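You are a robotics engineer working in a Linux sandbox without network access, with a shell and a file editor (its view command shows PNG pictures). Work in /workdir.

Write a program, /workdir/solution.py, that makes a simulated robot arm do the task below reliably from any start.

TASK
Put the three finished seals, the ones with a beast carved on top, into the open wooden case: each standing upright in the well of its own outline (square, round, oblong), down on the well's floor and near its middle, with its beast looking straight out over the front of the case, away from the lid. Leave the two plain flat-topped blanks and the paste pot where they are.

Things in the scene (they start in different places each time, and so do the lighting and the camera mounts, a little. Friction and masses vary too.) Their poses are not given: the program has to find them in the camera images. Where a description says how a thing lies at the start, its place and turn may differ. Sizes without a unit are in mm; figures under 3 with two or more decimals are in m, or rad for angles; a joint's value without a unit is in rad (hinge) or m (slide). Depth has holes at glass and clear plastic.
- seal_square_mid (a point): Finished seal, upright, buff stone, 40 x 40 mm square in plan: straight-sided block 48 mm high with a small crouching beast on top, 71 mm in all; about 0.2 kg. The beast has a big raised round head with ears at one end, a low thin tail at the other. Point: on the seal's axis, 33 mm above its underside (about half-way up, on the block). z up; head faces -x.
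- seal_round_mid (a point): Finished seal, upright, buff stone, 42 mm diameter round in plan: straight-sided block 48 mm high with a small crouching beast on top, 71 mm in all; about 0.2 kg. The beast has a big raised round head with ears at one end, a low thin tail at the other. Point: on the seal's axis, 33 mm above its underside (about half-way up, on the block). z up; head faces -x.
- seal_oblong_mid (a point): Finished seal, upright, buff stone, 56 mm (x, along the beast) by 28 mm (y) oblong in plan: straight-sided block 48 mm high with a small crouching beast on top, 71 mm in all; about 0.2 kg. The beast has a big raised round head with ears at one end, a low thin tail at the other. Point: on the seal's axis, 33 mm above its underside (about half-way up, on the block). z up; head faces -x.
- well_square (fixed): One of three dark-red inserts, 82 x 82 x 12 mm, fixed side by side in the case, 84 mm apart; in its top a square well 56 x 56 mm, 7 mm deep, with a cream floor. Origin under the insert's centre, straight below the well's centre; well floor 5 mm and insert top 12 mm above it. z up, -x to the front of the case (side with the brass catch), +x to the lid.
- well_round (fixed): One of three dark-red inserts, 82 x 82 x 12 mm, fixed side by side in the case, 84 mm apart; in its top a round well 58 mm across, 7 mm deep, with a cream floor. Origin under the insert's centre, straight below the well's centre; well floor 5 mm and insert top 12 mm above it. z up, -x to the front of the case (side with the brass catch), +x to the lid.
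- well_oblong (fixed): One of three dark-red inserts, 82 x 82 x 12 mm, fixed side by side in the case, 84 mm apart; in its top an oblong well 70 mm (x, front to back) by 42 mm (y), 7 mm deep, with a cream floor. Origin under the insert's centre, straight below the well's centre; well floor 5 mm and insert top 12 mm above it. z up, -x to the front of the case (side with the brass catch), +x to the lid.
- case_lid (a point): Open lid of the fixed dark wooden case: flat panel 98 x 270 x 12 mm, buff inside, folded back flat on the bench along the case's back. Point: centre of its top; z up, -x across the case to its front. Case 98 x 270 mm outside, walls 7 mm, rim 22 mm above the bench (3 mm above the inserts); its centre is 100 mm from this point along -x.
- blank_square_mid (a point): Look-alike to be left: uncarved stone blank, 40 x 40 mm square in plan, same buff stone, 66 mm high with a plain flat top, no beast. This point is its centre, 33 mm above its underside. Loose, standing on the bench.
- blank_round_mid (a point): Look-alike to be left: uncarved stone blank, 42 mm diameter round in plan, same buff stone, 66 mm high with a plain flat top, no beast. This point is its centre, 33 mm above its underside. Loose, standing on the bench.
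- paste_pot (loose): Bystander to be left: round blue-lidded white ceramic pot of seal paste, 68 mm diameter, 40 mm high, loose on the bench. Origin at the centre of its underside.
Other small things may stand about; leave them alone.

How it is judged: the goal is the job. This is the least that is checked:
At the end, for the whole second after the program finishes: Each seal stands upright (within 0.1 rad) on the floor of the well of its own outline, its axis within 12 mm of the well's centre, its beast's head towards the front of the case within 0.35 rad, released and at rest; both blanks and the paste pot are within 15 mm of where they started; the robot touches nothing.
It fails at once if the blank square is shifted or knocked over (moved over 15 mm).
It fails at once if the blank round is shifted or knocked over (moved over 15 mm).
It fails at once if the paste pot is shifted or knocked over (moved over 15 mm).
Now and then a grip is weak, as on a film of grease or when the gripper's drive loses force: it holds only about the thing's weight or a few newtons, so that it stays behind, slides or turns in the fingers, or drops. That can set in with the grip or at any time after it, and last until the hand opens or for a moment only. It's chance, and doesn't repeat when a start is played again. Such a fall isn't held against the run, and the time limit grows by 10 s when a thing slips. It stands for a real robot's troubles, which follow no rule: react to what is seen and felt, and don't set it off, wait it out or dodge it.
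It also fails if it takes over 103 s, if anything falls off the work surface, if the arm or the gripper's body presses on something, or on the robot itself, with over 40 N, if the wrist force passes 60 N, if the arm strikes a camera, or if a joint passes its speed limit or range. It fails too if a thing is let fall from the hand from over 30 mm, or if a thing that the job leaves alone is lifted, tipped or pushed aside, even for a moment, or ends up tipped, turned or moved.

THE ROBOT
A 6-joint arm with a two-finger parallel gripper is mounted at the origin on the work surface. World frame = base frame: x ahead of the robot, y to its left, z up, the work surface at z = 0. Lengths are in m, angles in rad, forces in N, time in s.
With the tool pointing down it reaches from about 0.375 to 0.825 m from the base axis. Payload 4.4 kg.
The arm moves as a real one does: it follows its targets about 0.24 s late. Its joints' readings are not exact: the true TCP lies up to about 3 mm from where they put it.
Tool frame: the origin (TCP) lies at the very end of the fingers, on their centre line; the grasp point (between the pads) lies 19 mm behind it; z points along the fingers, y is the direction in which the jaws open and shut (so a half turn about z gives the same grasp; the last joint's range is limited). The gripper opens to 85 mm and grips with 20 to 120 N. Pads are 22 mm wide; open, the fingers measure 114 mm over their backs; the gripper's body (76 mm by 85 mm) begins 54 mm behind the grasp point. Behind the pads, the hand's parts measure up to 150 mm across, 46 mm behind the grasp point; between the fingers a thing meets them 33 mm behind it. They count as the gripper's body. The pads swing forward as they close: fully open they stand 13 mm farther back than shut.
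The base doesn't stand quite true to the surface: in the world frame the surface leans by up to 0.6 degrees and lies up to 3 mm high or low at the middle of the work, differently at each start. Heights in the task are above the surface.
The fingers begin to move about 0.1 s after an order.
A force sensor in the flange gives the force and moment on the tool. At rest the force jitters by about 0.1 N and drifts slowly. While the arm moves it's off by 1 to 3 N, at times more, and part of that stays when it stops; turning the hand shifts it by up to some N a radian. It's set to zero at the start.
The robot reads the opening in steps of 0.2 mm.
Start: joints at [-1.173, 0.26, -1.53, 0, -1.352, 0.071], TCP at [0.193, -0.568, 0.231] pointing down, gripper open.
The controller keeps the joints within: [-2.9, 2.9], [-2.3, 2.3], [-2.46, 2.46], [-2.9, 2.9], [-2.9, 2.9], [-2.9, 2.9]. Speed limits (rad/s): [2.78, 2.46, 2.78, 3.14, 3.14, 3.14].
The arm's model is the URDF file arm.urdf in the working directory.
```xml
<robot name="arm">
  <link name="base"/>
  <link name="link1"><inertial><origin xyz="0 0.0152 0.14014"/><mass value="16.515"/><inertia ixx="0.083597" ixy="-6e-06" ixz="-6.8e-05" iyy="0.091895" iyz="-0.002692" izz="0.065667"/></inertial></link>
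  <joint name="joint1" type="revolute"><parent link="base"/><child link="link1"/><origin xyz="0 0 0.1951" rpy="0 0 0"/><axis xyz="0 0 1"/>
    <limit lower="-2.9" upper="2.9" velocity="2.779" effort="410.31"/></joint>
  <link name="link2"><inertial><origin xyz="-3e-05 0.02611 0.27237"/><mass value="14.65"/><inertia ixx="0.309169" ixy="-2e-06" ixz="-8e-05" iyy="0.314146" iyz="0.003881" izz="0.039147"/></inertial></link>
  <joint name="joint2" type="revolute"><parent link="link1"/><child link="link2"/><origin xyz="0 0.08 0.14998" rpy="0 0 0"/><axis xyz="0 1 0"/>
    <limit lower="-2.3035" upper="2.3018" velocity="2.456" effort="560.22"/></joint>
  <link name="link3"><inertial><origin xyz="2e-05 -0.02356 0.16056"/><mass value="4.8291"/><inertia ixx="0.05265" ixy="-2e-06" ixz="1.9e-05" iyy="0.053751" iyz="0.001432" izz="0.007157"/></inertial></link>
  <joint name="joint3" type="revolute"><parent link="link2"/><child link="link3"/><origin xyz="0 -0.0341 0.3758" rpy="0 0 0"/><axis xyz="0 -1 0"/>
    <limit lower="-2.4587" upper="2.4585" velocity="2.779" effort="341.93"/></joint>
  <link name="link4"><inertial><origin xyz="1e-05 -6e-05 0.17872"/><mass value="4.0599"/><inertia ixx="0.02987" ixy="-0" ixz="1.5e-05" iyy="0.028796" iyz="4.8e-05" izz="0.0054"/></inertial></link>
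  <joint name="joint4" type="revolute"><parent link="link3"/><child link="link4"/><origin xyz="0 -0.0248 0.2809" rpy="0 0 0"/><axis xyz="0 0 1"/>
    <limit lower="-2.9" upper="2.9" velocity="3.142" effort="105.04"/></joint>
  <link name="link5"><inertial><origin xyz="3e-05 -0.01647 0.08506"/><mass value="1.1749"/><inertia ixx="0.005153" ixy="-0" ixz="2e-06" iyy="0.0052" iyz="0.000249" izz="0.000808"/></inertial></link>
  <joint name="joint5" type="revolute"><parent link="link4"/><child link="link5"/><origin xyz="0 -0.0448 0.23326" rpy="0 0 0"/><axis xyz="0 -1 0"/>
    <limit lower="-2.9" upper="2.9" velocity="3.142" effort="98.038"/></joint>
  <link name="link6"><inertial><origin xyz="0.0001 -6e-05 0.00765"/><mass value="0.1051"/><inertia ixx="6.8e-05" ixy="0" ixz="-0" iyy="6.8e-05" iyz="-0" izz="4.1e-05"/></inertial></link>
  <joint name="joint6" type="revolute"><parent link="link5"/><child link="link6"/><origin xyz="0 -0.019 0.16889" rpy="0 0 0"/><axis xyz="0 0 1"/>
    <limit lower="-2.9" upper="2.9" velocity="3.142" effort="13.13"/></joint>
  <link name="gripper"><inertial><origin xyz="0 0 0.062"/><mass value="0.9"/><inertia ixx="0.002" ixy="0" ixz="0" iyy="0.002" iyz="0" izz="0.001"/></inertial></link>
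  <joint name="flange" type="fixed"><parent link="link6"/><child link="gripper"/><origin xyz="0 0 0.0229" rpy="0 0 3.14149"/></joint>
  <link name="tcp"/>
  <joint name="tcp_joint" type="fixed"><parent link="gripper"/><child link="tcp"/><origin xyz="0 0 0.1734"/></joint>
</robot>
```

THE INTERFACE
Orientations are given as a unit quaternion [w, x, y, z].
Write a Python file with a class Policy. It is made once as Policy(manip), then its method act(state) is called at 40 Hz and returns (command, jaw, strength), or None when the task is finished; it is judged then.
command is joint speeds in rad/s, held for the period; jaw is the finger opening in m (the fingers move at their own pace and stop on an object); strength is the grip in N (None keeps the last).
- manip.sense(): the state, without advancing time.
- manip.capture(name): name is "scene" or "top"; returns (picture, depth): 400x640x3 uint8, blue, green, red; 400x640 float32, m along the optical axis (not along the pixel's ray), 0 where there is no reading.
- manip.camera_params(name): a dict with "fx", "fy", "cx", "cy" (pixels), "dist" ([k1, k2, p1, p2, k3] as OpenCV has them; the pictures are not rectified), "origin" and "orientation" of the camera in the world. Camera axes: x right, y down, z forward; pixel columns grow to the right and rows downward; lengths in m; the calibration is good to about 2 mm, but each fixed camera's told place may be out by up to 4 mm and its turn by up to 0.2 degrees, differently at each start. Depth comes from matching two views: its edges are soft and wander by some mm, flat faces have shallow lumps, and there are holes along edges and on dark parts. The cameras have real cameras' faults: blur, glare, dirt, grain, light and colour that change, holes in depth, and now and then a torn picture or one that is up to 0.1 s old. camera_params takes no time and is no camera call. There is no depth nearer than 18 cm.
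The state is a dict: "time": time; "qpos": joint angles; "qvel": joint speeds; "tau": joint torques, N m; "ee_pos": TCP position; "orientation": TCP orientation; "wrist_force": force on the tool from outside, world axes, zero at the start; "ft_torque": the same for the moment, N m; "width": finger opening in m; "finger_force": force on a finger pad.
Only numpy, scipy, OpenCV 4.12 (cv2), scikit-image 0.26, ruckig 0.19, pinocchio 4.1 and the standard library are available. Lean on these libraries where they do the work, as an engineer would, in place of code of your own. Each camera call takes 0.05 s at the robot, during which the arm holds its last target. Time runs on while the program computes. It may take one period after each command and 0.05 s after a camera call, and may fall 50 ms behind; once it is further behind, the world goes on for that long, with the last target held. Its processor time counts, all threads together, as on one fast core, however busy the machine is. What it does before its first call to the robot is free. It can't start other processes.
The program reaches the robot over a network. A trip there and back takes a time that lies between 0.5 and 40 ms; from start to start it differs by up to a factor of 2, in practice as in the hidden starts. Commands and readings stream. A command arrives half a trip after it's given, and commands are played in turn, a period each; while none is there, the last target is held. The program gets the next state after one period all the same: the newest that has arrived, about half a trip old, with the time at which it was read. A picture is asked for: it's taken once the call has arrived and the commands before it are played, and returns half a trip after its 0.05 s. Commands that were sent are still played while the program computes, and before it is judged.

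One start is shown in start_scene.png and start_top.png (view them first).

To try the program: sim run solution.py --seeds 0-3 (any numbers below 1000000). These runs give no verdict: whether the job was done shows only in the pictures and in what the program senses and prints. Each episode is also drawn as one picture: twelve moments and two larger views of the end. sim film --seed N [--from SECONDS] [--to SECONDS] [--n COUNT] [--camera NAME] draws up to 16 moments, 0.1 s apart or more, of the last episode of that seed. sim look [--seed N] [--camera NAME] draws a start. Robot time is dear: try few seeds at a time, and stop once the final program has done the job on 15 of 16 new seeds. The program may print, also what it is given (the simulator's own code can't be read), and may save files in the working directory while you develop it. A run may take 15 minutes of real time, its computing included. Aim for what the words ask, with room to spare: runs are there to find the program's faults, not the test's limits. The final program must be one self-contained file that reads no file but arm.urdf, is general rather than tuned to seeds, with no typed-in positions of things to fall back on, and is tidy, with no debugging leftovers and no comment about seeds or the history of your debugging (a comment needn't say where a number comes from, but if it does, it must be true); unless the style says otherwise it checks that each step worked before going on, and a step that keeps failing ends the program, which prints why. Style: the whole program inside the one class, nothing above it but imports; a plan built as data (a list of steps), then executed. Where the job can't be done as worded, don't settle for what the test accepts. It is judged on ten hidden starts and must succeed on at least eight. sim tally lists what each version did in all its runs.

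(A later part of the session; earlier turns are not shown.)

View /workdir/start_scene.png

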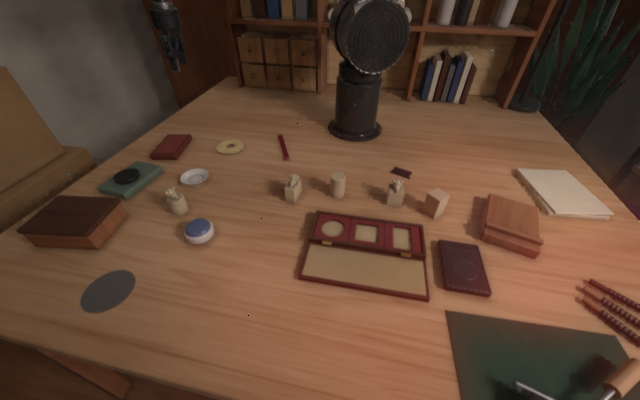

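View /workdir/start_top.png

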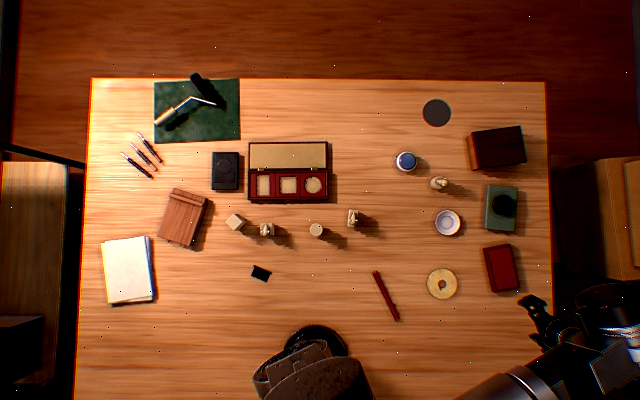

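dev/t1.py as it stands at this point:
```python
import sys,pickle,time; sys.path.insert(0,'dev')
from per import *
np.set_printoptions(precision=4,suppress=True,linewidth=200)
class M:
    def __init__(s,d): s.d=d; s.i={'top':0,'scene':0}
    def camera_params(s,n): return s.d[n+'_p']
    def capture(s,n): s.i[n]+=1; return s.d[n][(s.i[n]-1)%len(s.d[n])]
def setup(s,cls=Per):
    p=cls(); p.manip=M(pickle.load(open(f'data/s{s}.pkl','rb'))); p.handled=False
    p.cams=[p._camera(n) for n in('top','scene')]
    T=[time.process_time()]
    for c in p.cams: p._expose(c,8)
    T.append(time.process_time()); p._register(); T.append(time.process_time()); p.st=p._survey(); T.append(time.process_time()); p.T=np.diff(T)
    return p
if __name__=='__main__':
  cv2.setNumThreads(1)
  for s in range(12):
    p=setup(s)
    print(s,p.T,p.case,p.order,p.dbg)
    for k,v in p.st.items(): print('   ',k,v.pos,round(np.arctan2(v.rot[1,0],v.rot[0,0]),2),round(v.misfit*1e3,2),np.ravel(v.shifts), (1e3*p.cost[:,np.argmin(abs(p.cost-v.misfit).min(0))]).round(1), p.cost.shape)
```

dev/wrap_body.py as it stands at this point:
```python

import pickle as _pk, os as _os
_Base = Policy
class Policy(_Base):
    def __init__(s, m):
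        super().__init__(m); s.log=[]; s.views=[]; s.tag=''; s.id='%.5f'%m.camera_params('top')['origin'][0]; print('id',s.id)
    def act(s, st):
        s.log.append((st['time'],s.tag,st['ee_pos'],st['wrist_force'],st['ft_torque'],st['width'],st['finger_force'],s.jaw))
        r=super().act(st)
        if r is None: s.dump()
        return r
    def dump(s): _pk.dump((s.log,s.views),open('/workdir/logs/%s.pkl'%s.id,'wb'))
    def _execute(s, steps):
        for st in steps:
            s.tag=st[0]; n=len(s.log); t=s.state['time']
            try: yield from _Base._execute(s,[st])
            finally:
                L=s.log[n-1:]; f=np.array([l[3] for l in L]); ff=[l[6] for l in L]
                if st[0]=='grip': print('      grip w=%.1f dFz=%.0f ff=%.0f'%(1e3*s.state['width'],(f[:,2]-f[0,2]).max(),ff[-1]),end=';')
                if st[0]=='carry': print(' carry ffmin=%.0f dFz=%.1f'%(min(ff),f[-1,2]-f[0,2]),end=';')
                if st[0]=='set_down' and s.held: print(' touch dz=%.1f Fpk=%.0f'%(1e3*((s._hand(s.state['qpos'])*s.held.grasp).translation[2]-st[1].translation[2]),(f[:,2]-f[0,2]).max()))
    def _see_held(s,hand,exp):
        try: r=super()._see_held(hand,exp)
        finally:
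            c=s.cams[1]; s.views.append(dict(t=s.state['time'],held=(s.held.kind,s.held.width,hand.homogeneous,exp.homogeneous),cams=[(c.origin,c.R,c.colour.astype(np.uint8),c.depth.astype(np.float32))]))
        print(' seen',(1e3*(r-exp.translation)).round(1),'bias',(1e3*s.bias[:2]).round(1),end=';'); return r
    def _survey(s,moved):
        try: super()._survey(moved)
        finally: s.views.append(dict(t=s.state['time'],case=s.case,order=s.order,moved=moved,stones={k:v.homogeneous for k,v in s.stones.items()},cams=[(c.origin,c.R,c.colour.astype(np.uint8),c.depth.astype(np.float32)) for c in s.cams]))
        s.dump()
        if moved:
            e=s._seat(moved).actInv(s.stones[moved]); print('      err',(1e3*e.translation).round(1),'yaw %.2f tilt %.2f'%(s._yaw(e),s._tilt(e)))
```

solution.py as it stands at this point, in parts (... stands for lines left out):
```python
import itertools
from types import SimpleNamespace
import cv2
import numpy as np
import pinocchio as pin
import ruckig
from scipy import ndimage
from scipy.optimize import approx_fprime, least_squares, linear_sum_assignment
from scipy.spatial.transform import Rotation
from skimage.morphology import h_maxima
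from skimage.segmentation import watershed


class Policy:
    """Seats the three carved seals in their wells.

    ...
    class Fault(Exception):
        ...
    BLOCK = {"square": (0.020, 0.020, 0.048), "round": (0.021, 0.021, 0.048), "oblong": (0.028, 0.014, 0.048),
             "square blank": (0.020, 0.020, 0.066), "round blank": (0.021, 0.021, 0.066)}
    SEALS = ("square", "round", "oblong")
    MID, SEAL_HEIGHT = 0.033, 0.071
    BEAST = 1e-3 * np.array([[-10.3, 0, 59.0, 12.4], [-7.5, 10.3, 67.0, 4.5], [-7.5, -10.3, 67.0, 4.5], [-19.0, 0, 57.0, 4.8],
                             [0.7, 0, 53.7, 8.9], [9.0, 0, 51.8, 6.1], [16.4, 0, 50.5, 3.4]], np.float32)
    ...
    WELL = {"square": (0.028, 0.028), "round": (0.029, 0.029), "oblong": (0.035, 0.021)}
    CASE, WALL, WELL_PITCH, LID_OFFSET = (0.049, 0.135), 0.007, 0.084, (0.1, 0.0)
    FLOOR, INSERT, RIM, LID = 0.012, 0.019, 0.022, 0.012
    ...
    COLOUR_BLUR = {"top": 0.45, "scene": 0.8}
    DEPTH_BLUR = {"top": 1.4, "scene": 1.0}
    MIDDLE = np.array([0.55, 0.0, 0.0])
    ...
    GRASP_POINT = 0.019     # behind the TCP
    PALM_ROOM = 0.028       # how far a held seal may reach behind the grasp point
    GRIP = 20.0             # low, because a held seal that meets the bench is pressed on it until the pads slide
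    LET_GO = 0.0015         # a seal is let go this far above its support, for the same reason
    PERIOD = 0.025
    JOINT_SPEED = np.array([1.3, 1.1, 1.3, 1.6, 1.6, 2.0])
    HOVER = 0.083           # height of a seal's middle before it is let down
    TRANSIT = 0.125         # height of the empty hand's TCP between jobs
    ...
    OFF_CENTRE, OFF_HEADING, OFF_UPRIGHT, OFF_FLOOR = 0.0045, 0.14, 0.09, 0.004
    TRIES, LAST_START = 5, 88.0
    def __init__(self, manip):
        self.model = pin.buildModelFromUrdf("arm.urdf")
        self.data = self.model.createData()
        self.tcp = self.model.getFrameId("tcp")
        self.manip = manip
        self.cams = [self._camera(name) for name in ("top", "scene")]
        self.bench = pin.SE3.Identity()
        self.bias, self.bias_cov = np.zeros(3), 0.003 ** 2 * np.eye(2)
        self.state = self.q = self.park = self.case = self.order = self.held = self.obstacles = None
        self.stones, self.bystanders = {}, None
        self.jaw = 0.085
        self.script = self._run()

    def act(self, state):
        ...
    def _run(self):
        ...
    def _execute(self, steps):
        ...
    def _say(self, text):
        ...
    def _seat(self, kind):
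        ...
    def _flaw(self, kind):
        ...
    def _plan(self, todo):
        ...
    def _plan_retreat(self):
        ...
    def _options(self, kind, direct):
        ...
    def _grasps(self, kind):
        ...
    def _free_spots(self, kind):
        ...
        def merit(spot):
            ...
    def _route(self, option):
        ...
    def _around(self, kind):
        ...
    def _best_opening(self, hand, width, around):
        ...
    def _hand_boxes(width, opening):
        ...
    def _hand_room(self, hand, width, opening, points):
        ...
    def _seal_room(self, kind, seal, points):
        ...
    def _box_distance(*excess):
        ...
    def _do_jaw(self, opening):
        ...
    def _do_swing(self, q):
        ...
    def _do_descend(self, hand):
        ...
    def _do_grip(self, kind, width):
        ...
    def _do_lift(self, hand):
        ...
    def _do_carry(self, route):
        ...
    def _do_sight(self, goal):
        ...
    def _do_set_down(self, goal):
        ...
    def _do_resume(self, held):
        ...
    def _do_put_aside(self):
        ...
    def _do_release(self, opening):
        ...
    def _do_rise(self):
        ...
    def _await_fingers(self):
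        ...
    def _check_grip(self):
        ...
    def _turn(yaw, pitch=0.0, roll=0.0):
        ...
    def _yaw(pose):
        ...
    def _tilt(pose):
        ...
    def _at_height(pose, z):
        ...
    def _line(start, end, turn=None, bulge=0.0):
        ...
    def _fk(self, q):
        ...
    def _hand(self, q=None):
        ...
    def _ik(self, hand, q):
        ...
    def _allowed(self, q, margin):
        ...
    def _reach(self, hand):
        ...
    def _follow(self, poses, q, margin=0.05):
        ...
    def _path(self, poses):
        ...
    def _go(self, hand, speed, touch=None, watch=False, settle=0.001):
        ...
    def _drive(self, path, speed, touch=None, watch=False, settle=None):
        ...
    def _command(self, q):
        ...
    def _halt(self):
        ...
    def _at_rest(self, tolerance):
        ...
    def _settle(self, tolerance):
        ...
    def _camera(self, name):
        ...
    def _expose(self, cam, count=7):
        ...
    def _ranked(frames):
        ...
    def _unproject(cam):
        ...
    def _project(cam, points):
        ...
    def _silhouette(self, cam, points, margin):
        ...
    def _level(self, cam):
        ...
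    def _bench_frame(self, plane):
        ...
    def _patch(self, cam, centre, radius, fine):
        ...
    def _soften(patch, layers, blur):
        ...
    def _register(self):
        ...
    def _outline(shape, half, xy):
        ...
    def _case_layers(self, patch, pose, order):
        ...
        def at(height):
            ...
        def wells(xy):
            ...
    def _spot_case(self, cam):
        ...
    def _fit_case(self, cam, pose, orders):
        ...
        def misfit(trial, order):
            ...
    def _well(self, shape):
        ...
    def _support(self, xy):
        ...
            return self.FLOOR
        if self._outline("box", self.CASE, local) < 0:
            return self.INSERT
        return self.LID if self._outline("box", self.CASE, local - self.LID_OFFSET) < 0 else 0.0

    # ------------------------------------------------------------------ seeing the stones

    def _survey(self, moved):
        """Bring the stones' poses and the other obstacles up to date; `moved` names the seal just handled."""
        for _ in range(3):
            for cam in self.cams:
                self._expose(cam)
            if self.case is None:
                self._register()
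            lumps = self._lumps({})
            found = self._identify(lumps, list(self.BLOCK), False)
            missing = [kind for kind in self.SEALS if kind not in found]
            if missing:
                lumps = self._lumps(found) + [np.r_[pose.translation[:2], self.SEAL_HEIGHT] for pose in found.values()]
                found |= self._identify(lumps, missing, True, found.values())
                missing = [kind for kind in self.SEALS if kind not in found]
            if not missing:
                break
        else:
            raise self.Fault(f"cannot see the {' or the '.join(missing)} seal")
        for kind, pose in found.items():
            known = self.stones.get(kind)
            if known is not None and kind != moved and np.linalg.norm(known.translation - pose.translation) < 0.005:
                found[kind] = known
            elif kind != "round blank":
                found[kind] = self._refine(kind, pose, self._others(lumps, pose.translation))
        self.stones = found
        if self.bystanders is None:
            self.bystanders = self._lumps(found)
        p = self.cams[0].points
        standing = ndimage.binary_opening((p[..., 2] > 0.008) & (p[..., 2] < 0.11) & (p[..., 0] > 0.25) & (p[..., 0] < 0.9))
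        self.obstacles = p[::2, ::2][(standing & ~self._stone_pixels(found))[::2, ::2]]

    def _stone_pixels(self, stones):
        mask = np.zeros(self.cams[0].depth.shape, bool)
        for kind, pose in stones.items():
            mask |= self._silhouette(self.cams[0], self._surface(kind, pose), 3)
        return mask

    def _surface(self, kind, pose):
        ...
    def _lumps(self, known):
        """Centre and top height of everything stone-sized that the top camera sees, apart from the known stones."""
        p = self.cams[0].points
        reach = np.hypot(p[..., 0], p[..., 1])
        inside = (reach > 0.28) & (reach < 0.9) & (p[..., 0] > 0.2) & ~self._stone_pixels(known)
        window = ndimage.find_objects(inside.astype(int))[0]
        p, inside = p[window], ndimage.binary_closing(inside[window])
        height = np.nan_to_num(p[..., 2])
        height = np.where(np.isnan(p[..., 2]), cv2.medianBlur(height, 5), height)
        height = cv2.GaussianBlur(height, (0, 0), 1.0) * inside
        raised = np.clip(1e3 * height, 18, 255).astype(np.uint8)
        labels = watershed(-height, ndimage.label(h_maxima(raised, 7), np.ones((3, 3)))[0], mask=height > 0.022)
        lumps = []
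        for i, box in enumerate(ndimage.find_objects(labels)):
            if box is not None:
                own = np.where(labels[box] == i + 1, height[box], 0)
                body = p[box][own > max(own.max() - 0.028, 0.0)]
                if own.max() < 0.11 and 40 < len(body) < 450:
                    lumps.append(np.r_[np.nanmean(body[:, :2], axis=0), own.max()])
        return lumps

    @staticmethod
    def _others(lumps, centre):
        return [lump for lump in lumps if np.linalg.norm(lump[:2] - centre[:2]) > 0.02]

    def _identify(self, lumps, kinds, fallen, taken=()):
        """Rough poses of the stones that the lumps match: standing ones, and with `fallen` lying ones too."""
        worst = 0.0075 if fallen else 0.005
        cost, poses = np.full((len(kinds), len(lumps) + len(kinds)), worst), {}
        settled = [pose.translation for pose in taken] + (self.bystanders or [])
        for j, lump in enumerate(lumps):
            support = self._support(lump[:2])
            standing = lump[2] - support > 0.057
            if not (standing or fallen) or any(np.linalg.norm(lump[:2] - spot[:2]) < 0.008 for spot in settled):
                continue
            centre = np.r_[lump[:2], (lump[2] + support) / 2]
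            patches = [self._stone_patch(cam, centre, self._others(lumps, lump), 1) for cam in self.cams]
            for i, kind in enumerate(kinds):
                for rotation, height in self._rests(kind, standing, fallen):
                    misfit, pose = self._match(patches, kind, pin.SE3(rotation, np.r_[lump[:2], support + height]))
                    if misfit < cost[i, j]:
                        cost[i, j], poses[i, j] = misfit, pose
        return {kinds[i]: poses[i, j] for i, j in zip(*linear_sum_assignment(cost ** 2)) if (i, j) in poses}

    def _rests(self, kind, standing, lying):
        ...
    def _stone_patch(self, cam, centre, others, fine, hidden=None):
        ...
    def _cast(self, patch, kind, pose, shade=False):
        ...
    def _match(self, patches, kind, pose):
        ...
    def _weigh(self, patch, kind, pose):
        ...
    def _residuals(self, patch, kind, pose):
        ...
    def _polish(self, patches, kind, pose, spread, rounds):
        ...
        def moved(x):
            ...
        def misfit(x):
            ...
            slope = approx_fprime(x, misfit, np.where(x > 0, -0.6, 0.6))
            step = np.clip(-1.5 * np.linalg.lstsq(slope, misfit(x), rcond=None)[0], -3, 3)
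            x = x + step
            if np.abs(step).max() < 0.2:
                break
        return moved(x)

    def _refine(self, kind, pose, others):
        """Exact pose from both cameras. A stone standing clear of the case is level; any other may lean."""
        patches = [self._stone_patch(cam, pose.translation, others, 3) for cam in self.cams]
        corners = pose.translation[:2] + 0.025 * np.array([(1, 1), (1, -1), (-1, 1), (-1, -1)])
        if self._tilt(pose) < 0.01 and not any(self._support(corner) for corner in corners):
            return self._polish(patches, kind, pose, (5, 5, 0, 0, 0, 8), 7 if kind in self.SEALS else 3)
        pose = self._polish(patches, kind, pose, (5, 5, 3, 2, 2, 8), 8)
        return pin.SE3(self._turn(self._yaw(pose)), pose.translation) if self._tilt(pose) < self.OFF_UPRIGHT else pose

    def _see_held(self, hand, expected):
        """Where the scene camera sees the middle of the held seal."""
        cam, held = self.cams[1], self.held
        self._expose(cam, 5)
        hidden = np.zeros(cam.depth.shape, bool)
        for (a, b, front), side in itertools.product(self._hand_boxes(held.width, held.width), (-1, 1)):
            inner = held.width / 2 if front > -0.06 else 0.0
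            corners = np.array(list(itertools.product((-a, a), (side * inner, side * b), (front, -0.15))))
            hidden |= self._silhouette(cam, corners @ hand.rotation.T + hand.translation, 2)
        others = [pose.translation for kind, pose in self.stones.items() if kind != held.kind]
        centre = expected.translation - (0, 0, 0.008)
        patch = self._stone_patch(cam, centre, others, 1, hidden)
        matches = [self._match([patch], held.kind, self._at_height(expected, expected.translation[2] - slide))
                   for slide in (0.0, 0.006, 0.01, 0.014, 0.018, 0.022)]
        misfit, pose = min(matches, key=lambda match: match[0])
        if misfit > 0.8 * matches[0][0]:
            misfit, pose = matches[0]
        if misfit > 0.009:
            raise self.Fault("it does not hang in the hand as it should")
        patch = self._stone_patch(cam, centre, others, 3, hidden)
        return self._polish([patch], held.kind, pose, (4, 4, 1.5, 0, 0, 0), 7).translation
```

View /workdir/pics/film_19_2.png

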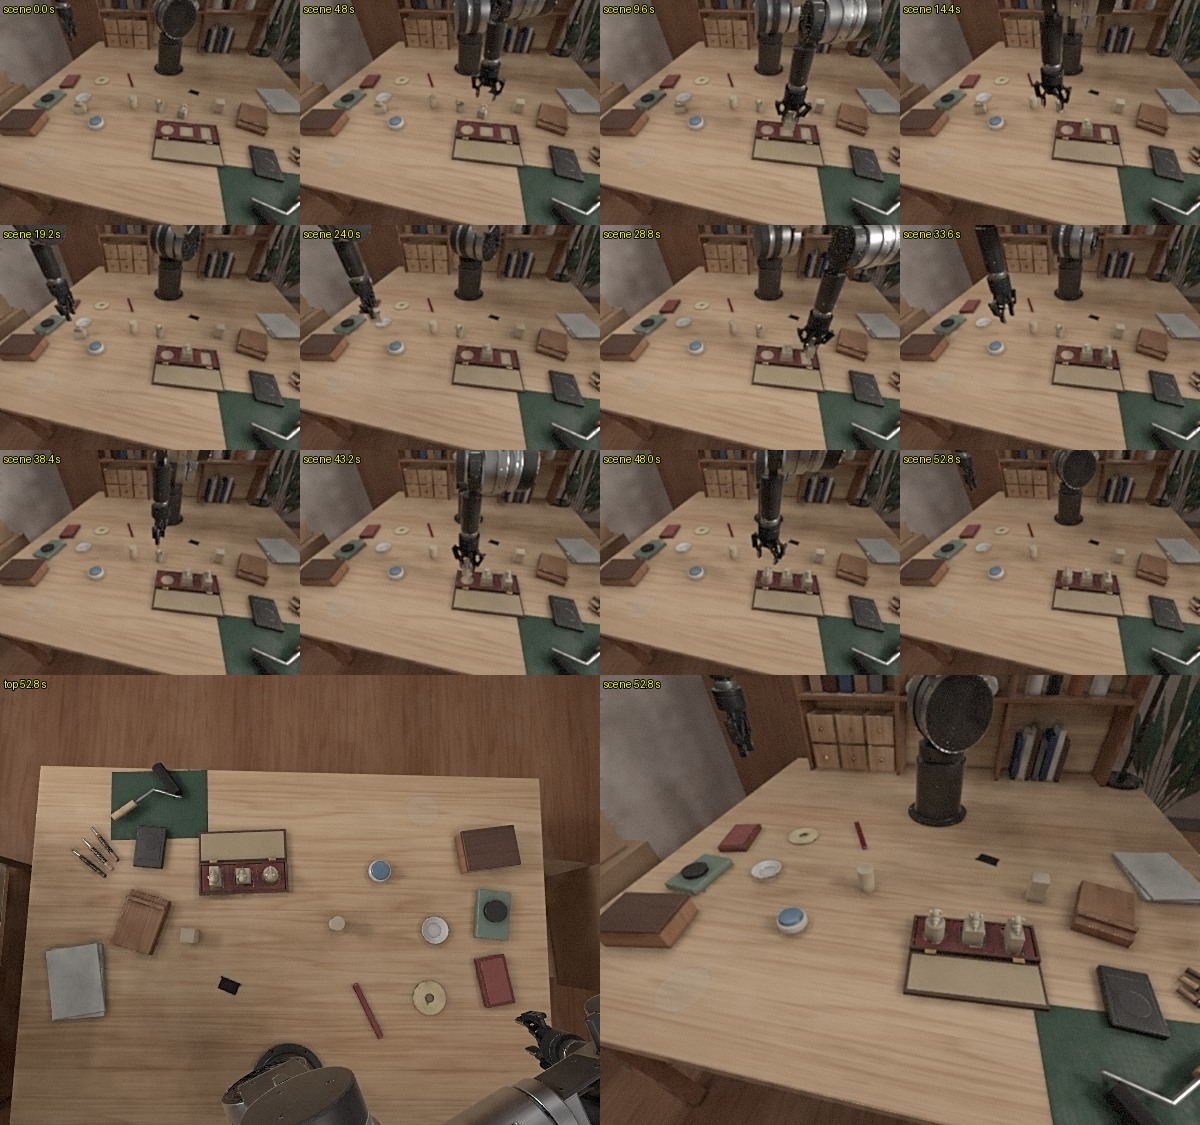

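```bash
cd /workdir; cat > dev/rp.py <<'E'
import sys,pickle,time; sys.path[:0]=['dev','.']
from t1 import M
from solution import *
np.set_printoptions(precision=4,suppress=True,linewidth=200); cv2.setNumThreads(1)
D=pickle.load(open('data/s0.pkl','rb'))
def mk():
    p=Policy(M(D)); p.state=D['state']; p.q=p.park=D['state']['qpos']; p._expose=lambda *a:None; return p
def load(p,v):
    cams=p.cams if len(v['cams'])==2 else p.cams[1:]
    for c,(o,R,col,dep) in zip(cams,v['cams']): c.origin,c.R,c.colour,c.depth=o,R,col.astype(np.float32),dep; p._unproject(c)
    if 'case' in v: p.case,p.order=v['case'],v['order']
def hshow(h): return cv2.resize(cv2.applyColorMap(np.clip(h/.09*255,0,255).astype(np.uint8),cv2.COLORMAP_TURBO),(200,200),interpolation=0)
if __name__=='__main__':
  for id in sys.argv[1:]:
    log,views=pickle.load(open('logs/%s.pkl'%id,'rb')); p=mk(); rows=[]
    for v in views:
        if 'case' not in v: continue
        load(p,v); lumps=p._lumps({}); print('t',v['t'])
        for l in lumps:
            sup=p._support(l[:2]); 
            if l[2]<.055: continue
            pa=[p._stone_patch(c,np.r_[l[:2],(l[2]+sup)/2],p._others(lumps,l),1) for c in p.cams]
            b=[min((p._match(pa,k,pin.SE3(r,np.r_[l[:2],sup+h])) for r,h in p._rests(k,True,False)),key=lambda m:m[0]) for k in p.BLOCK]
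            print('  ',l,sup,np.round([1e3*m[0] for m in b],1))
            if v is views[-1]:
                i=np.argmin([m[0] for m in b]); rows.append(np.hstack([hshow(h) for q in pa for h in (q.height*q.measured,p._cast(q,list(p.BLOCK)[i],b[i][1]))]))
    cv2.imwrite('pics/h.png',np.vstack(rows))
E
export OMP_NUM_THREADS=1 OPENBLAS_NUM_THREADS=1; python3 dev/rp.py 0.41774 0.41005
```

View /workdir/pics/h.png

```text
t 0.0417
   [ 0.6978 -0.5213  0.0631] 0.0 [13.3 13.4 12.7 12.4 12.9]
   [0.5677 0.2332 0.0678] 0.0 [4.2 3.1 5.9 6.7 5.7]
   [ 0.5518 -0.3871  0.0667] 0.0 [6.6 6.4 3.9 7.8 7.7]
   [0.4584 0.2959 0.0669] 0.0 [6.1 6.9 6.4 4.4 5.8]
   [0.4584 0.024  0.0654] 0.0 [4.6 4.4 6.2 4.5 3. ]
   [ 0.3907 -0.2252  0.0697] 0.0 [3.4 4.8 5.6 5.5 5.5]
t 16.2083
   [ 0.5534 -0.1433  0.0821] 0.012 [4.3 3.5 6.  6.1 4.8]
   [ 0.5516 -0.3874  0.0665] 0.0 [6.7 6.4 4.  7.9 7.6]
   [0.4584 0.2964 0.0673] 0.0 [5.9 6.7 6.5 4.1 5.6]
   [0.4586 0.0234 0.065 ] 0.0 [4.9 4.7 6.2 4.4 2.9]
   [ 0.3895 -0.225   0.0694] 0.0 [3.1 4.3 5.7 5.8 5.3]
t 30.425
   [ 0.5518 -0.1455  0.0819] 0.012 [4.2 3.5 5.9 6.  4.6]
   [ 0.5528 -0.3865  0.0656] 0.0 [6.4 6.2 3.7 7.6 7.5]
   [0.458  0.2958 0.0669] 0.0 [6.2 7.  6.7 4.1 5.9]
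   [0.4586 0.0237 0.066 ] 0.0 [4.7 4.5 6.1 4.6 3.1]
   [ 0.3905 -0.2246  0.0691] 0.0 [3.2 4.5 5.8 5.8 5.3]
t 45.725
   [ 0.6527 -0.6074  0.0636] 0.0 [13.8 14.  13.9 12.2 12.9]
   [ 0.5521 -0.1455  0.081 ] 0.012 [4.2 3.6 5.9 5.9 4.6]
   [ 0.5369 -0.062   0.0798] 0.012 [6.2 5.8 4.2 7.3 6.8]
   [0.458  0.2961 0.0667] 0.0 [6.2 6.9 6.5 4.4 5.9]
   [0.4583 0.0239 0.0666] 0.0 [4.8 4.6 6.2 4.6 3.3]
   [ 0.3908 -0.2239  0.0709] 0.0 [3.4 4.3 5.8 5.9 5.2]
t 59.7583
   [ 0.6829 -0.5643  0.0648] 0.0 [16.2 16.4 16.3 14.5 15.2]
   [ 0.6647 -0.5376  0.0645] 0.0 [10.8 11.4 10.4  9.7 10.7]
   [ 0.5712 -0.2277  0.0795] 0.012 [4.5 5.2 6.7 6.4 5.8]
   [ 0.5511 -0.1448  0.0809] 0.012 [4.3 3.6 5.8 6.  4.8]
   [ 0.5384 -0.062   0.0789] 0.012 [6.4 6.1 4.5 7.5 7. ]
   [0.4581 0.2964 0.0664] 0.0 [6.2 6.8 6.5 4.4 5.8]
   [0.4595 0.0236 0.066 ] 0.0 [4.9 4.7 6.1 4.6 3.2]
t 0.05
   [ 0.56   -0.3855  0.0674] 0.0 [5.7 6.2 4.2 6.6 6.6]
   [0.493  0.1233 0.0649] 0.0 [3.3 4.1 6.3 5.8 5. ]
   [0.4736 0.0077 0.0673] 0.0 [3.8 2.9 5.6 5.8 4.8]
   [ 0.4668 -0.1348  0.0694] 0.0 [4.8 5.2 6.1 3.7 2.9]
   [0.4248 0.2959 0.0667] 0.0 [5.6 6.4 6.6 3.5 5.1]
t 15.375
   [0.6023 0.1471 0.0812] 0.012 [4.1 5.2 6.5 5.7 5.3]
   [ 0.5607 -0.386   0.0679] 0.0 [6.  6.4 4.3 6.9 6.9]
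   [0.4736 0.008  0.0666] 0.0 [3.5 2.5 5.7 6.1 4.7]
   [ 0.4666 -0.1355  0.0682] 0.0 [5.2 5.4 6.3 3.9 3.4]
   [0.4252 0.2971 0.0669] 0.0 [5.7 6.6 6.7 3.4 5.2]
t 34.4333
   [ 0.7151 -0.5256  0.0643] 0.0 [13.1 13.5 12.6 12.3 13.1]
   [0.6031 0.1473 0.0791] 0.012 [3.8 5.  6.5 5.6 5.3]
   [0.5975 0.2305 0.0803] 0.012 [5.9 6.1 4.8 7.4 6.7]
   [0.4735 0.008  0.0681] 0.0 [3.6 2.6 5.5 5.9 4.6]
   [ 0.4674 -0.1348  0.067 ] 0.0 [4.7 4.9 6.1 4.  2.9]
   [0.4271 0.2858 0.0672] 0.0 [4.1 3.5 4.5 4.2 3.6]
   [0.4211 0.3088 0.0671] 0.0 [3.9 3.6 4.5 3.1 3.8]
t 49.1917
   [0.608  0.0646 0.0807] 0.012 [4.7 4.6 5.9 6.5 5.4]
   [0.6029 0.1468 0.0797] 0.012 [4.1 5.  6.5 5.7 5.3]
   [0.5969 0.2307 0.0819] 0.012 [6.  6.1 4.9 7.4 6.7]
   [ 0.4677 -0.1346  0.0698] 0.0 [5.  5.3 6.1 3.9 3.2]
   [0.4266 0.2868 0.0656] 0.0 [4.  3.4 4.5 4.  3.4]
   [0.4224 0.3098 0.0659] 0.0 [4.  3.5 4.4 3.7 3.7]
```

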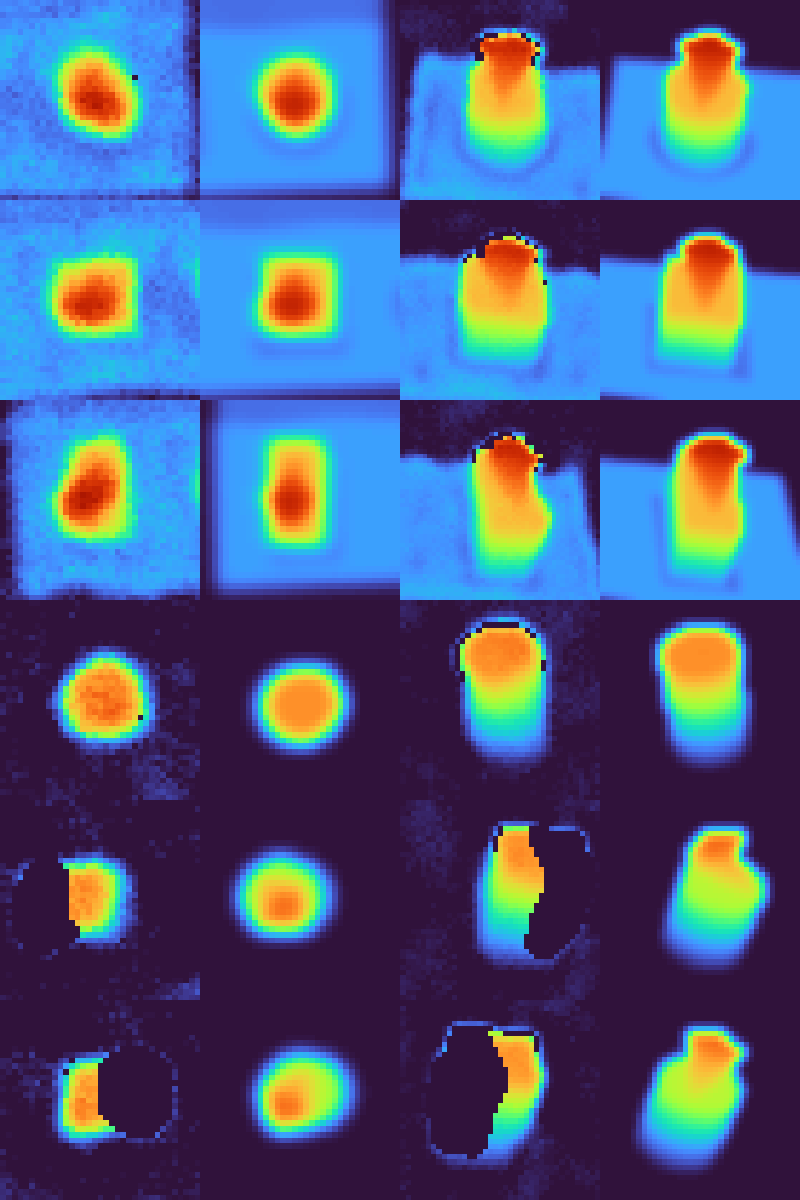

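```bash
cd /workdir; cat > dev/rh.py <<'E'
from rp import *
rows=[]
for id in sys.argv[1:]:
    log,views=pickle.load(open('logs/%s.pkl'%id,'rb')); p=mk()
    for v in views:
        load(p,v)
        if 'case' in v: p.stones={k:pin.SE3(h) for k,h in v['stones'].items()}; continue
        k,w,h,e=v['held']; p.held=SimpleNamespace(kind=k,width=w); h,e=pin.SE3(h),pin.SE3(e)
        ms=[]; om=p._match; op=p._polish; keep={}
        def m(*a):
            r=om(*a); ms.append(round(1e3*float(r[0]),1)); return r
        def po(pa,k,pose,*a):
            r=op(pa,k,pose,*a); keep.update(pa=pa[0],r=r,r0=pose); return r
        p._match=m; p._polish=po
        r=p._see_held(h,e); del p._match,p._polish
        print(id,k,ms,((keep['r0'].translation-e.translation)*1e3).round(1),((r-e.translation)*1e3).round(1))
        pa=keep['pa']; hh,l=p._cast(pa,k,keep['r'],True)
        big=lambda im:cv2.resize(im,(200,200),interpolation=cv2.INTER_CUBIC)
        im=big(np.clip(pa.colour*170/pa.colour.mean(),0,255).astype(np.uint8)); im2=im.copy()
        cv2.drawContours(im2,cv2.findContours((big(l[...,0])>.5).astype(np.uint8),0,1)[0],-1,(0,255,0),1)
        im2[cv2.resize(pa.used.astype(np.uint8),(200,200),interpolation=0)==0]//=2
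        rows.append(np.hstack([im2,hshow(pa.height*pa.measured*.8),hshow(hh*pa.measured*.8)]))
while len(rows)%3: rows.append(rows[0]*0)
cv2.imwrite('pics/h.png',np.vstack([np.hstack(rows[i:i+3]) for i in range(0,len(rows),3)]))
E
export OMP_NUM_THREADS=1 OPENBLAS_NUM_THREADS=1; python3 dev/rh.py 0.41774 0.41005 0.41029 0.44642 0.41252
```

View /workdir/pics/h.png

```text
0.41774 round [3.5, 2.3, 2.7, 3.9, 5.1, 6.1] [-0.  0. -6.] [-0.5 -0.5 -5.6]
0.41774 round [1.8, 2.5, 3.5, 4.5, 5.7, 6.6] [-4.2  1.2 -0. ] [-3.   0.5 -0.1]
0.41774 oblong [3.2, 3.4, 4.1, 4.9, 6.0, 7.0] [0. 0. 0.] [ 0.1  0.5 -0.3]
0.41774 square [2.9, 3.5, 4.9, 5.9, 6.9, 7.8] [3.6 1.6 0. ] [4.7 1.6 0.2]
0.41005 square [2.9, 3.7, 5.0, 6.3, 7.3, 8.2] [-0.8  4.5  0. ] [-0.1  4.6 -0.1]
0.41005 oblong [2.5, 4.2, 5.0, 6.0, 6.8, 8.0] [-3.2  0.2  0. ] [-2.   1.4 -0.2]
0.41005 round [3.5, 3.5, 4.3, 5.1, 6.2, 7.0] [ 3.2  0.4 -0. ] [2.5 1.3 0.7]
0.41029 round [3.3, 3.2, 3.8, 5.1, 6.2, 7.2] [ 3.3  2.9 -0. ] [ 3.1  1.9 -0.1]
0.41029 square [2.5, 2.8, 3.8, 5.4, 6.5, 7.5] [0. 0. 0.] [ 0.2  0.1 -0.2]
0.41029 oblong [3.1, 3.9, 4.7, 5.3, 6.0, 7.2] [-3.7 -0.1 -0. ] [-3.5  0.9 -0.6]
0.44642 square [2.4, 3.6, 4.8, 6.0, 7.0, 7.9] [-3.6  2.  -0. ] [-2.2  1.7 -0.3]
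0.44642 oblong [2.5, 2.8, 3.9, 4.9, 5.8, 6.8] [0. 0. 0.] [-0.8  0.  -0.5]
0.44642 round [2.3, 2.8, 3.6, 4.5, 5.6, 6.5] [0. 0. 0.] [-0.4 -1.  -0. ]
0.41252 square [3.5, 3.3, 4.2, 5.2, 6.5, 7.4] [3.  3.2 0. ] [ 4.2  4.7 -0.3]
0.41252 round [2.6, 3.4, 4.6, 5.8, 7.0, 8.0] [-3.1 -0.2 -0. ] [-2.7  1.1  1. ]
0.41252 oblong [2.6, 2.6, 3.3, 3.8, 4.8, 5.8] [-0.3  2.2 -0. ] [ 1.5  1.4 -0.8]
```

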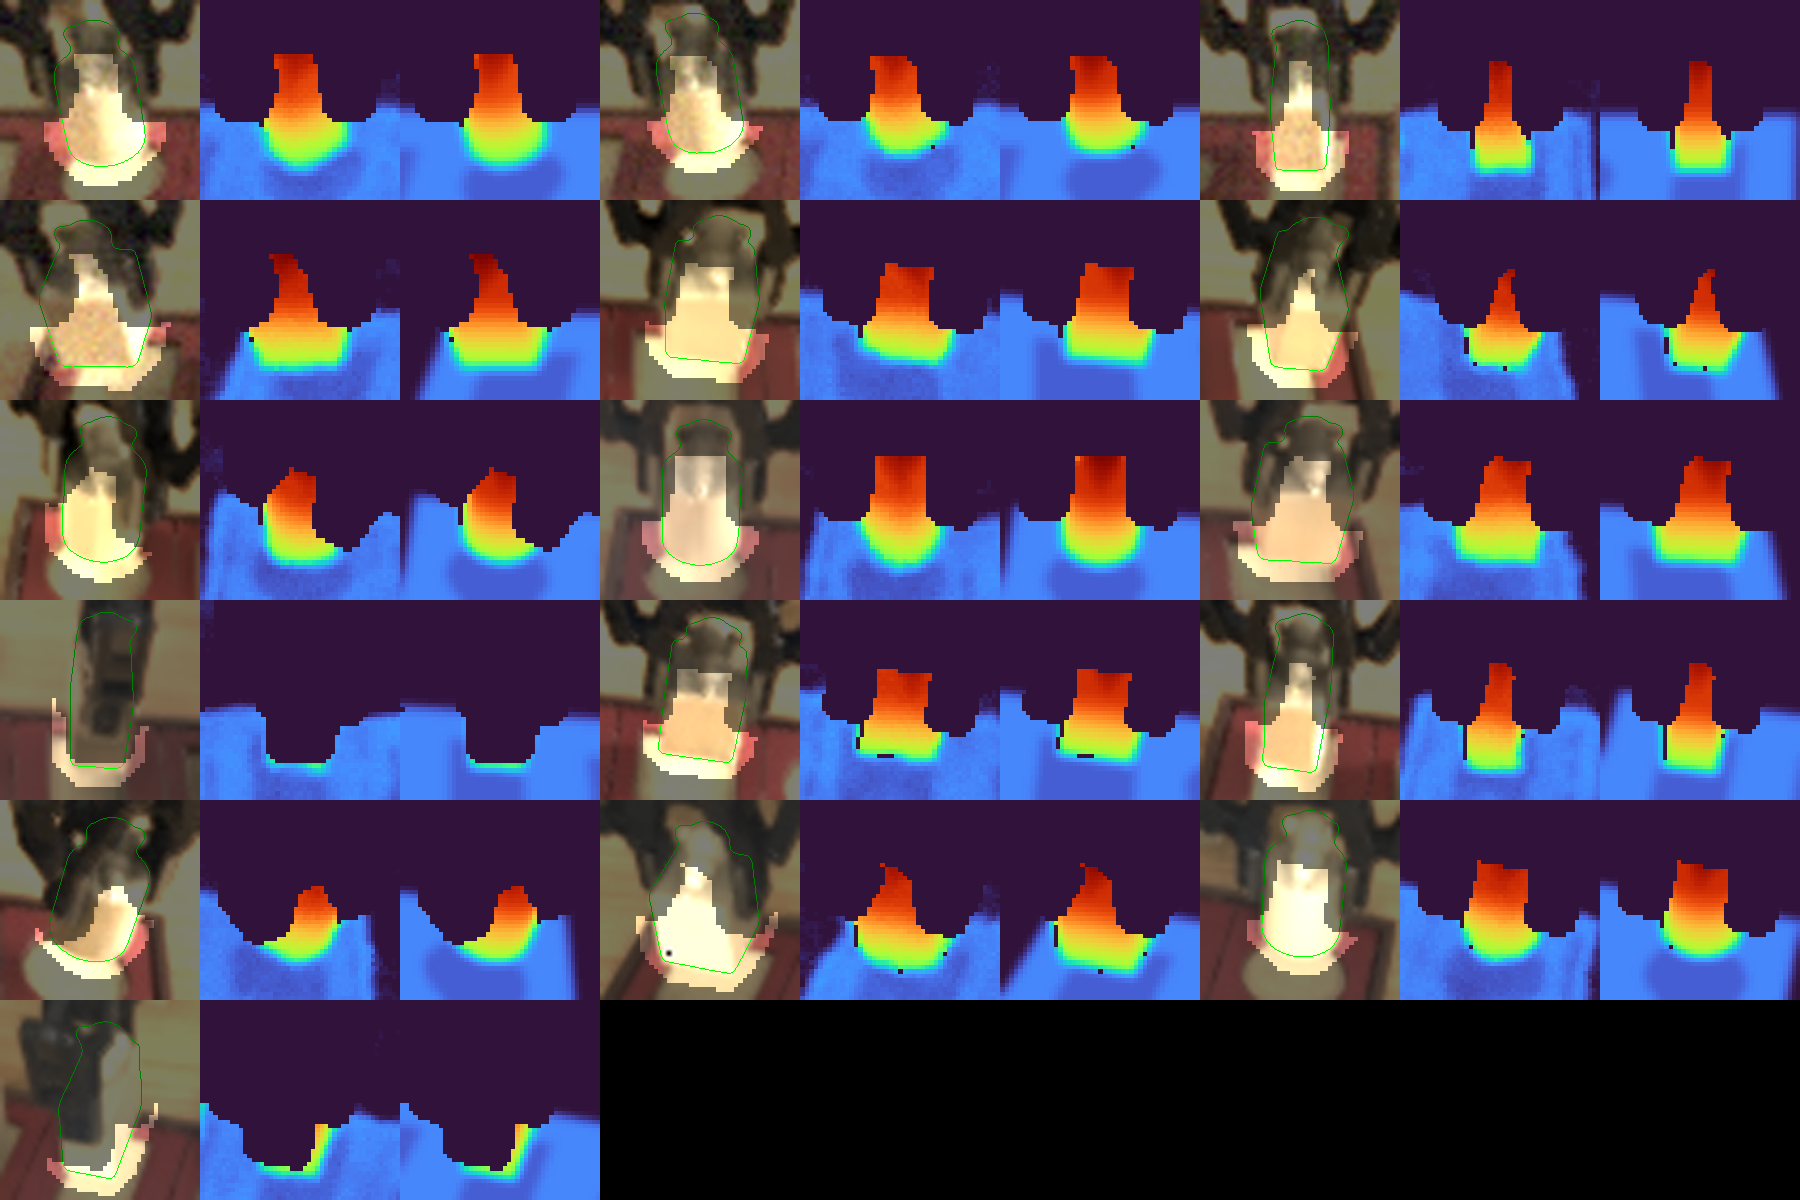

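```bash
cd /workdir; python3 - <<'E'
s=open('solution.py').read()
def rep(a,b):
    global s
    assert s.count(a)==1,(s.count(a),a); s=s.replace(a,b)
rep("import h_maxima","import local_maxima, reconstruction")
rep("""        raised = np.clip(1e3 * height, 18, 255).astype(np.uint8)
        labels = watershed(-height, ndimage.label(h_maxima(raised, 7), np.ones((3, 3)))[0], mask=height > 0.022)
""","""        raised = np.maximum(height, 0.018)
        peaks = local_maxima(reconstruction(raised - 0.007, raised))
        labels = watershed(-height, ndimage.label(peaks, np.ones((3, 3)))[0], mask=height > 0.022)
""")
a=s.index("    def _survey("); b=s.index("        p = self.cams[0].points\n        standing =")
s=s[:a]+'''    def _survey(self, moved):
        """Bring the stones' poses and the other obstacles up to date; `moved` names the seal just handled."""
        for _ in range(3):
            for cam in self.cams:
                self._expose(cam)
            if self.case is None:
                self._register()
            found = self._find_stones(moved)
            missing = [kind for kind in (self.SEALS if self.stones else self.BLOCK) if kind not in found]
            if not missing:
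                break
        else:
            raise self.Fault(f"cannot find these stones: {', '.join(missing)}")
        if not self.stones:
            self.bystanders = self._lumps(found)
        self.stones = found
'''+s[b:]
rep('''    def _stone_pixels(''','''    def _find_stones(self, moved):
        """Stones still at their places keep their poses; the others are sought standing, and then fallen over."""
        lumps = self._lumps({})
        found = {kind: pose for kind, pose in self.stones.items() if kind != moved and any(
            np.linalg.norm(lump[:2] - pose.translation[:2]) < 0.009 and abs(lump[2] - self._surface(kind, pose)[:, 2].max()) < 0.012
            for lump in lumps)}
        for fallen in (False, True):
            sought = [kind for kind in (self.SEALS if fallen else self.BLOCK) if kind not in found]
            taken = [pose.translation for pose in found.values()]
            if sought and fallen:
                lumps = self._lumps(found) + taken
            unknown = [lump for lump in lumps if all(np.linalg.norm(lump[:2] - spot[:2]) > 0.015 for spot in taken + self.bystanders)]
            for kind, pose in self._identify(unknown, lumps, sought, fallen).items():
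                found[kind] = self._refine(kind, pose, self._others(lumps, pose.translation))
        return found

    def _stone_pixels(''')
a=s.index("    def _identify("); b=s.index("            patches = [self._stone_patch(cam, centre, self._others")
s=s[:a]+'''    def _identify(self, unknown, lumps, kinds, fallen):
        """Rough poses of the stones that unknown lumps match: standing ones, and with `fallen` lying ones too."""
        worst = 0.008 if fallen else 0.0062
        cost, poses = np.full((len(kinds), len(unknown) + len(kinds)), worst), {}
        for j, lump in enumerate(unknown):
            support = self._support(lump[:2])
            standing = lump[2] - support > 0.058
            if not (kinds and (standing or fallen)):
                continue
            centre = np.r_[lump[:2], (lump[2] + support) / 2]
'''+s[b:]
rep("self.stones, self.bystanders = {}, None","self.stones, self.bystanders = {}, []")
a=s.index("    def _refine("); b=s.index("    def _see_held")
s=s[:a]+'''    def _refine(self, kind, pose, others):
        """Exact pose from both cameras. A stone that is lying, or on the case, may lean; any other stands level."""
        patches = [self._stone_patch(cam, pose.translation, others, 3) for cam in self.cams]
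        corners = pose.translation[:2] + 0.025 * np.array([(1, 1), (1, -1), (-1, 1), (-1, -1)])
        rounds = 7 if kind in self.SEALS else 3
        if self._tilt(pose) > 0.01 or any(self._support(corner) for corner in corners):
            pose = self._polish(patches, kind, pose, (5, 5, 3, 2, 2, 8), rounds)
            height = self._support(pose.translation[:2]) + self.MID
            if self._tilt(pose) > self.OFF_UPRIGHT or abs(pose.translation[2] - height) > self.OFF_FLOOR:
                return pose
            pose = pin.SE3(self._turn(self._yaw(pose)), np.r_[pose.translation[:2], height])
        return self._polish(patches, kind, pose, (5, 5, 0, 0, 0, 8), rounds)

'''+s[b:]
rep("(4, 4, 1.5, 0, 0, 0)","(4, 4, 2, 0, 0, 0)")
open('solution.py','w').write(s)
E
cat > dev/rs.py <<'E'
from rp import *
for id in sys.argv[1:]:
    log,views=pickle.load(open('logs/%s.pkl'%id,'rb')); p=mk()
    for v in views:
        if 'case' not in v: continue
        load(p,v); t=time.process_time(); p._survey(v['moved']); t=time.process_time()-t
        if v['moved']:
            e=p._seat(v['moved']).actInv(p.stones[v['moved']]); print(id,v['moved'],'%.1fs'%t,(1e3*e.translation).round(1),'yaw %.2f tilt %.2f'%(p._yaw(e),p._tilt(e)),len(p.stones))
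E
export OMP_NUM_THREADS=1 OPENBLAS_NUM_THREADS=1; python3 dev/rs.py 0.41774 0.41005 0.41029 0.44642 0.41252 & python3 dev/t4.py | grep -v '^ ' | cut -c1-260 > /tmp/t4; wait; cat /tmp/t4
```

```text
0.41774 round 0.7s [4.2 2.  0. ] yaw 0.00 tilt 0.00 5
0.41774 round 0.6s [2.8 0.6 0. ] yaw -0.00 tilt 0.00 5
0.41774 oblong 0.7s [3.3 1.4 0. ] yaw -0.04 tilt 0.00 5
0.41774 square 0.6s [2.7 0.4 0. ] yaw -0.01 tilt 0.00 5
0.41005 square 0.4s [ 1.6 -1.8  0. ] yaw -0.00 tilt 0.00 5
0.41005 oblong 0.7s [ 2.6 -1.2  0. ] yaw 0.02 tilt 0.00 5
0.41005 round 0.7s [ 2.1 -0.   0. ] yaw -0.02 tilt 0.00 5
0.41029 round 0.7s [-0.9  0.   0. ] yaw -0.01 tilt 0.00 5
0.41029 square 0.7s [0.3 1.3 0. ] yaw -0.01 tilt 0.00 5
0.41029 oblong 0.7s [ 3.6 -0.2  0. ] yaw 0.00 tilt 0.00 5
0.44642 square 1.0s [1.4 0.7 0. ] yaw 0.01 tilt 0.00 5
0.44642 oblong 0.5s [0.4 0.4 0. ] yaw -0.02 tilt 0.00 5
0.44642 round 0.8s [0.8 0.5 0. ] yaw 0.00 tilt 0.00 5
0.41252 square 0.2s [-221.5  257.8  -12. ] yaw -0.71 tilt 0.00 5
0.41252 square 0.5s [0.6 0.4 0. ] yaw 0.01 tilt 0.00 5
0.41252 round 0.2s [-216.  -328.1  -12. ] yaw 1.14 tilt 0.00 5
0.41252 round 0.5s [1.9 0.8 0. ] yaw -0.00 tilt 0.00 5
0.41252 oblong 0.7s [-0.  -0.3  0. ] yaw -0.00 tilt 0.00 5
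0 2.81 4108 [('square', array([ 0.3866, -0.2297]), -1.77), ('round', array([0.5677, 0.2344]), -0.51), ('oblong', array([ 0.5504, -0.3905]), 0.78), ('square blank', array([0.4581, 0.2969]), 0.61), ('round blank', array([0.4561, 0.0239]), -0.0)]
1 2.06 3960 [('square', array([0.4049, 0.1719]), -0.85), ('round', array([ 0.3645, -0.2428]), 0.99), ('oblong', array([ 0.4933, -0.0269]), 1.84), ('square blank', array([ 0.4103, -0.0247]), 1.15), ('round blank', array([0.4121, 0.0942]), 0.0)]
2 2.05 3946 [('square', array([0.4947, 0.1239]), -0.23), ('round', array([0.4716, 0.0103]), 1.85), ('oblong', array([ 0.5593, -0.3909]), -1.32), ('square blank', array([0.4251, 0.3002]), -0.01), ('round blank', array([ 0.4656, -0.1348]), 0.0)]
3 2.07 3926 [('square', array([0.4711, 0.1935]), 1.6), ('round', array([0.5117, 0.0968]), 0.28), ('oblong', array([ 0.5026, -0.2276]), 0.59), ('square blank', array([ 0.4199, -0.0145]), 0.32), ('round blank', array([ 0.4444, -0.1178]), -0.0)]
4 1.55 3934 [('square', array([0.4267, 0.1187]), 1.62), ('round', array([0.4203, 0.2873]), 0.16), ('oblong', array([ 0.4879, -0.2439]), -1.14), ('square blank', array([ 0.4365, -0.2897]), 0.39), ('round blank', array([0.429 , 0.0351]), -0.0)]
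5 1.95 3978 [('square', array([ 0.468, -0.132]), 1.26), ('round', array([0.4188, 0.1621]), -1.29), ('oblong', array([ 0.493 , -0.0159]), 0.9), ('square blank', array([ 0.4004, -0.2917]), 0.07), ('round blank', array([0.3817, 0.094 ]), -0.0)]
6 2.19 4054 [('square', array([ 0.4174, -0.1913]), -1.54), ('round', array([0.3955, 0.2593]), 0.16), ('oblong', array([0.4787, 0.0976]), -0.27), ('square blank', array([0.4017, 0.0198]), 1.35), ('round blank', array([ 0.4128, -0.1156]), -0.0)]
7 1.71 4038 [('square', array([ 0.4254, -0.2717]), -1.83), ('round', array([ 0.508 , -0.1137]), 1.29), ('oblong', array([0.3513, 0.3483]), -0.5), ('square blank', array([ 0.3862, -0.1669]), 0.03), ('round blank', array([0.3959, 0.1231]), 0.0)]
8 1.91 4047 [('square', array([ 0.5055, -0.0218]), -0.58), ('round', array([0.4512, 0.1342]), -0.36), ('oblong', array([ 0.4601, -0.1123]), 0.39), ('square blank', array([0.4501, 0.2518]), 0.04), ('round blank', array([ 0.4595, -0.2499]), 0.0)]
9 1.7 3893 [('square', array([0.4469, 0.0405]), 0.74), ('round', array([ 0.3867, -0.2982]), 1.19), ('oblong', array([ 0.4434, -0.0629]), -1.93), ('square blank', array([0.4139, 0.2706]), 1.27), ('round blank', array([ 0.5057, -0.0988]), 0.0)]
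10 2.12 3972 [('square', array([0.4248, 0.0629]), 1.54), ('round', array([0.4265, 0.201 ]), -0.62), ('oblong', array([0.42  , 0.1228]), 0.58), ('square blank', array([ 0.4052, -0.2535]), 0.17), ('round blank', array([ 0.4083, -0.1259]), -0.0)]
11 1.57 3742 [('square', array([ 0.3865, -0.2391]), -1.34), ('round', array([0.357, 0.239]), 0.48), ('oblong', array([0.5085, 0.143 ]), -1.77), ('square blank', array([ 0.4409, -0.0005]), 1.22), ('round blank', array([ 0.4726, -0.1202]), -0.0)]
```

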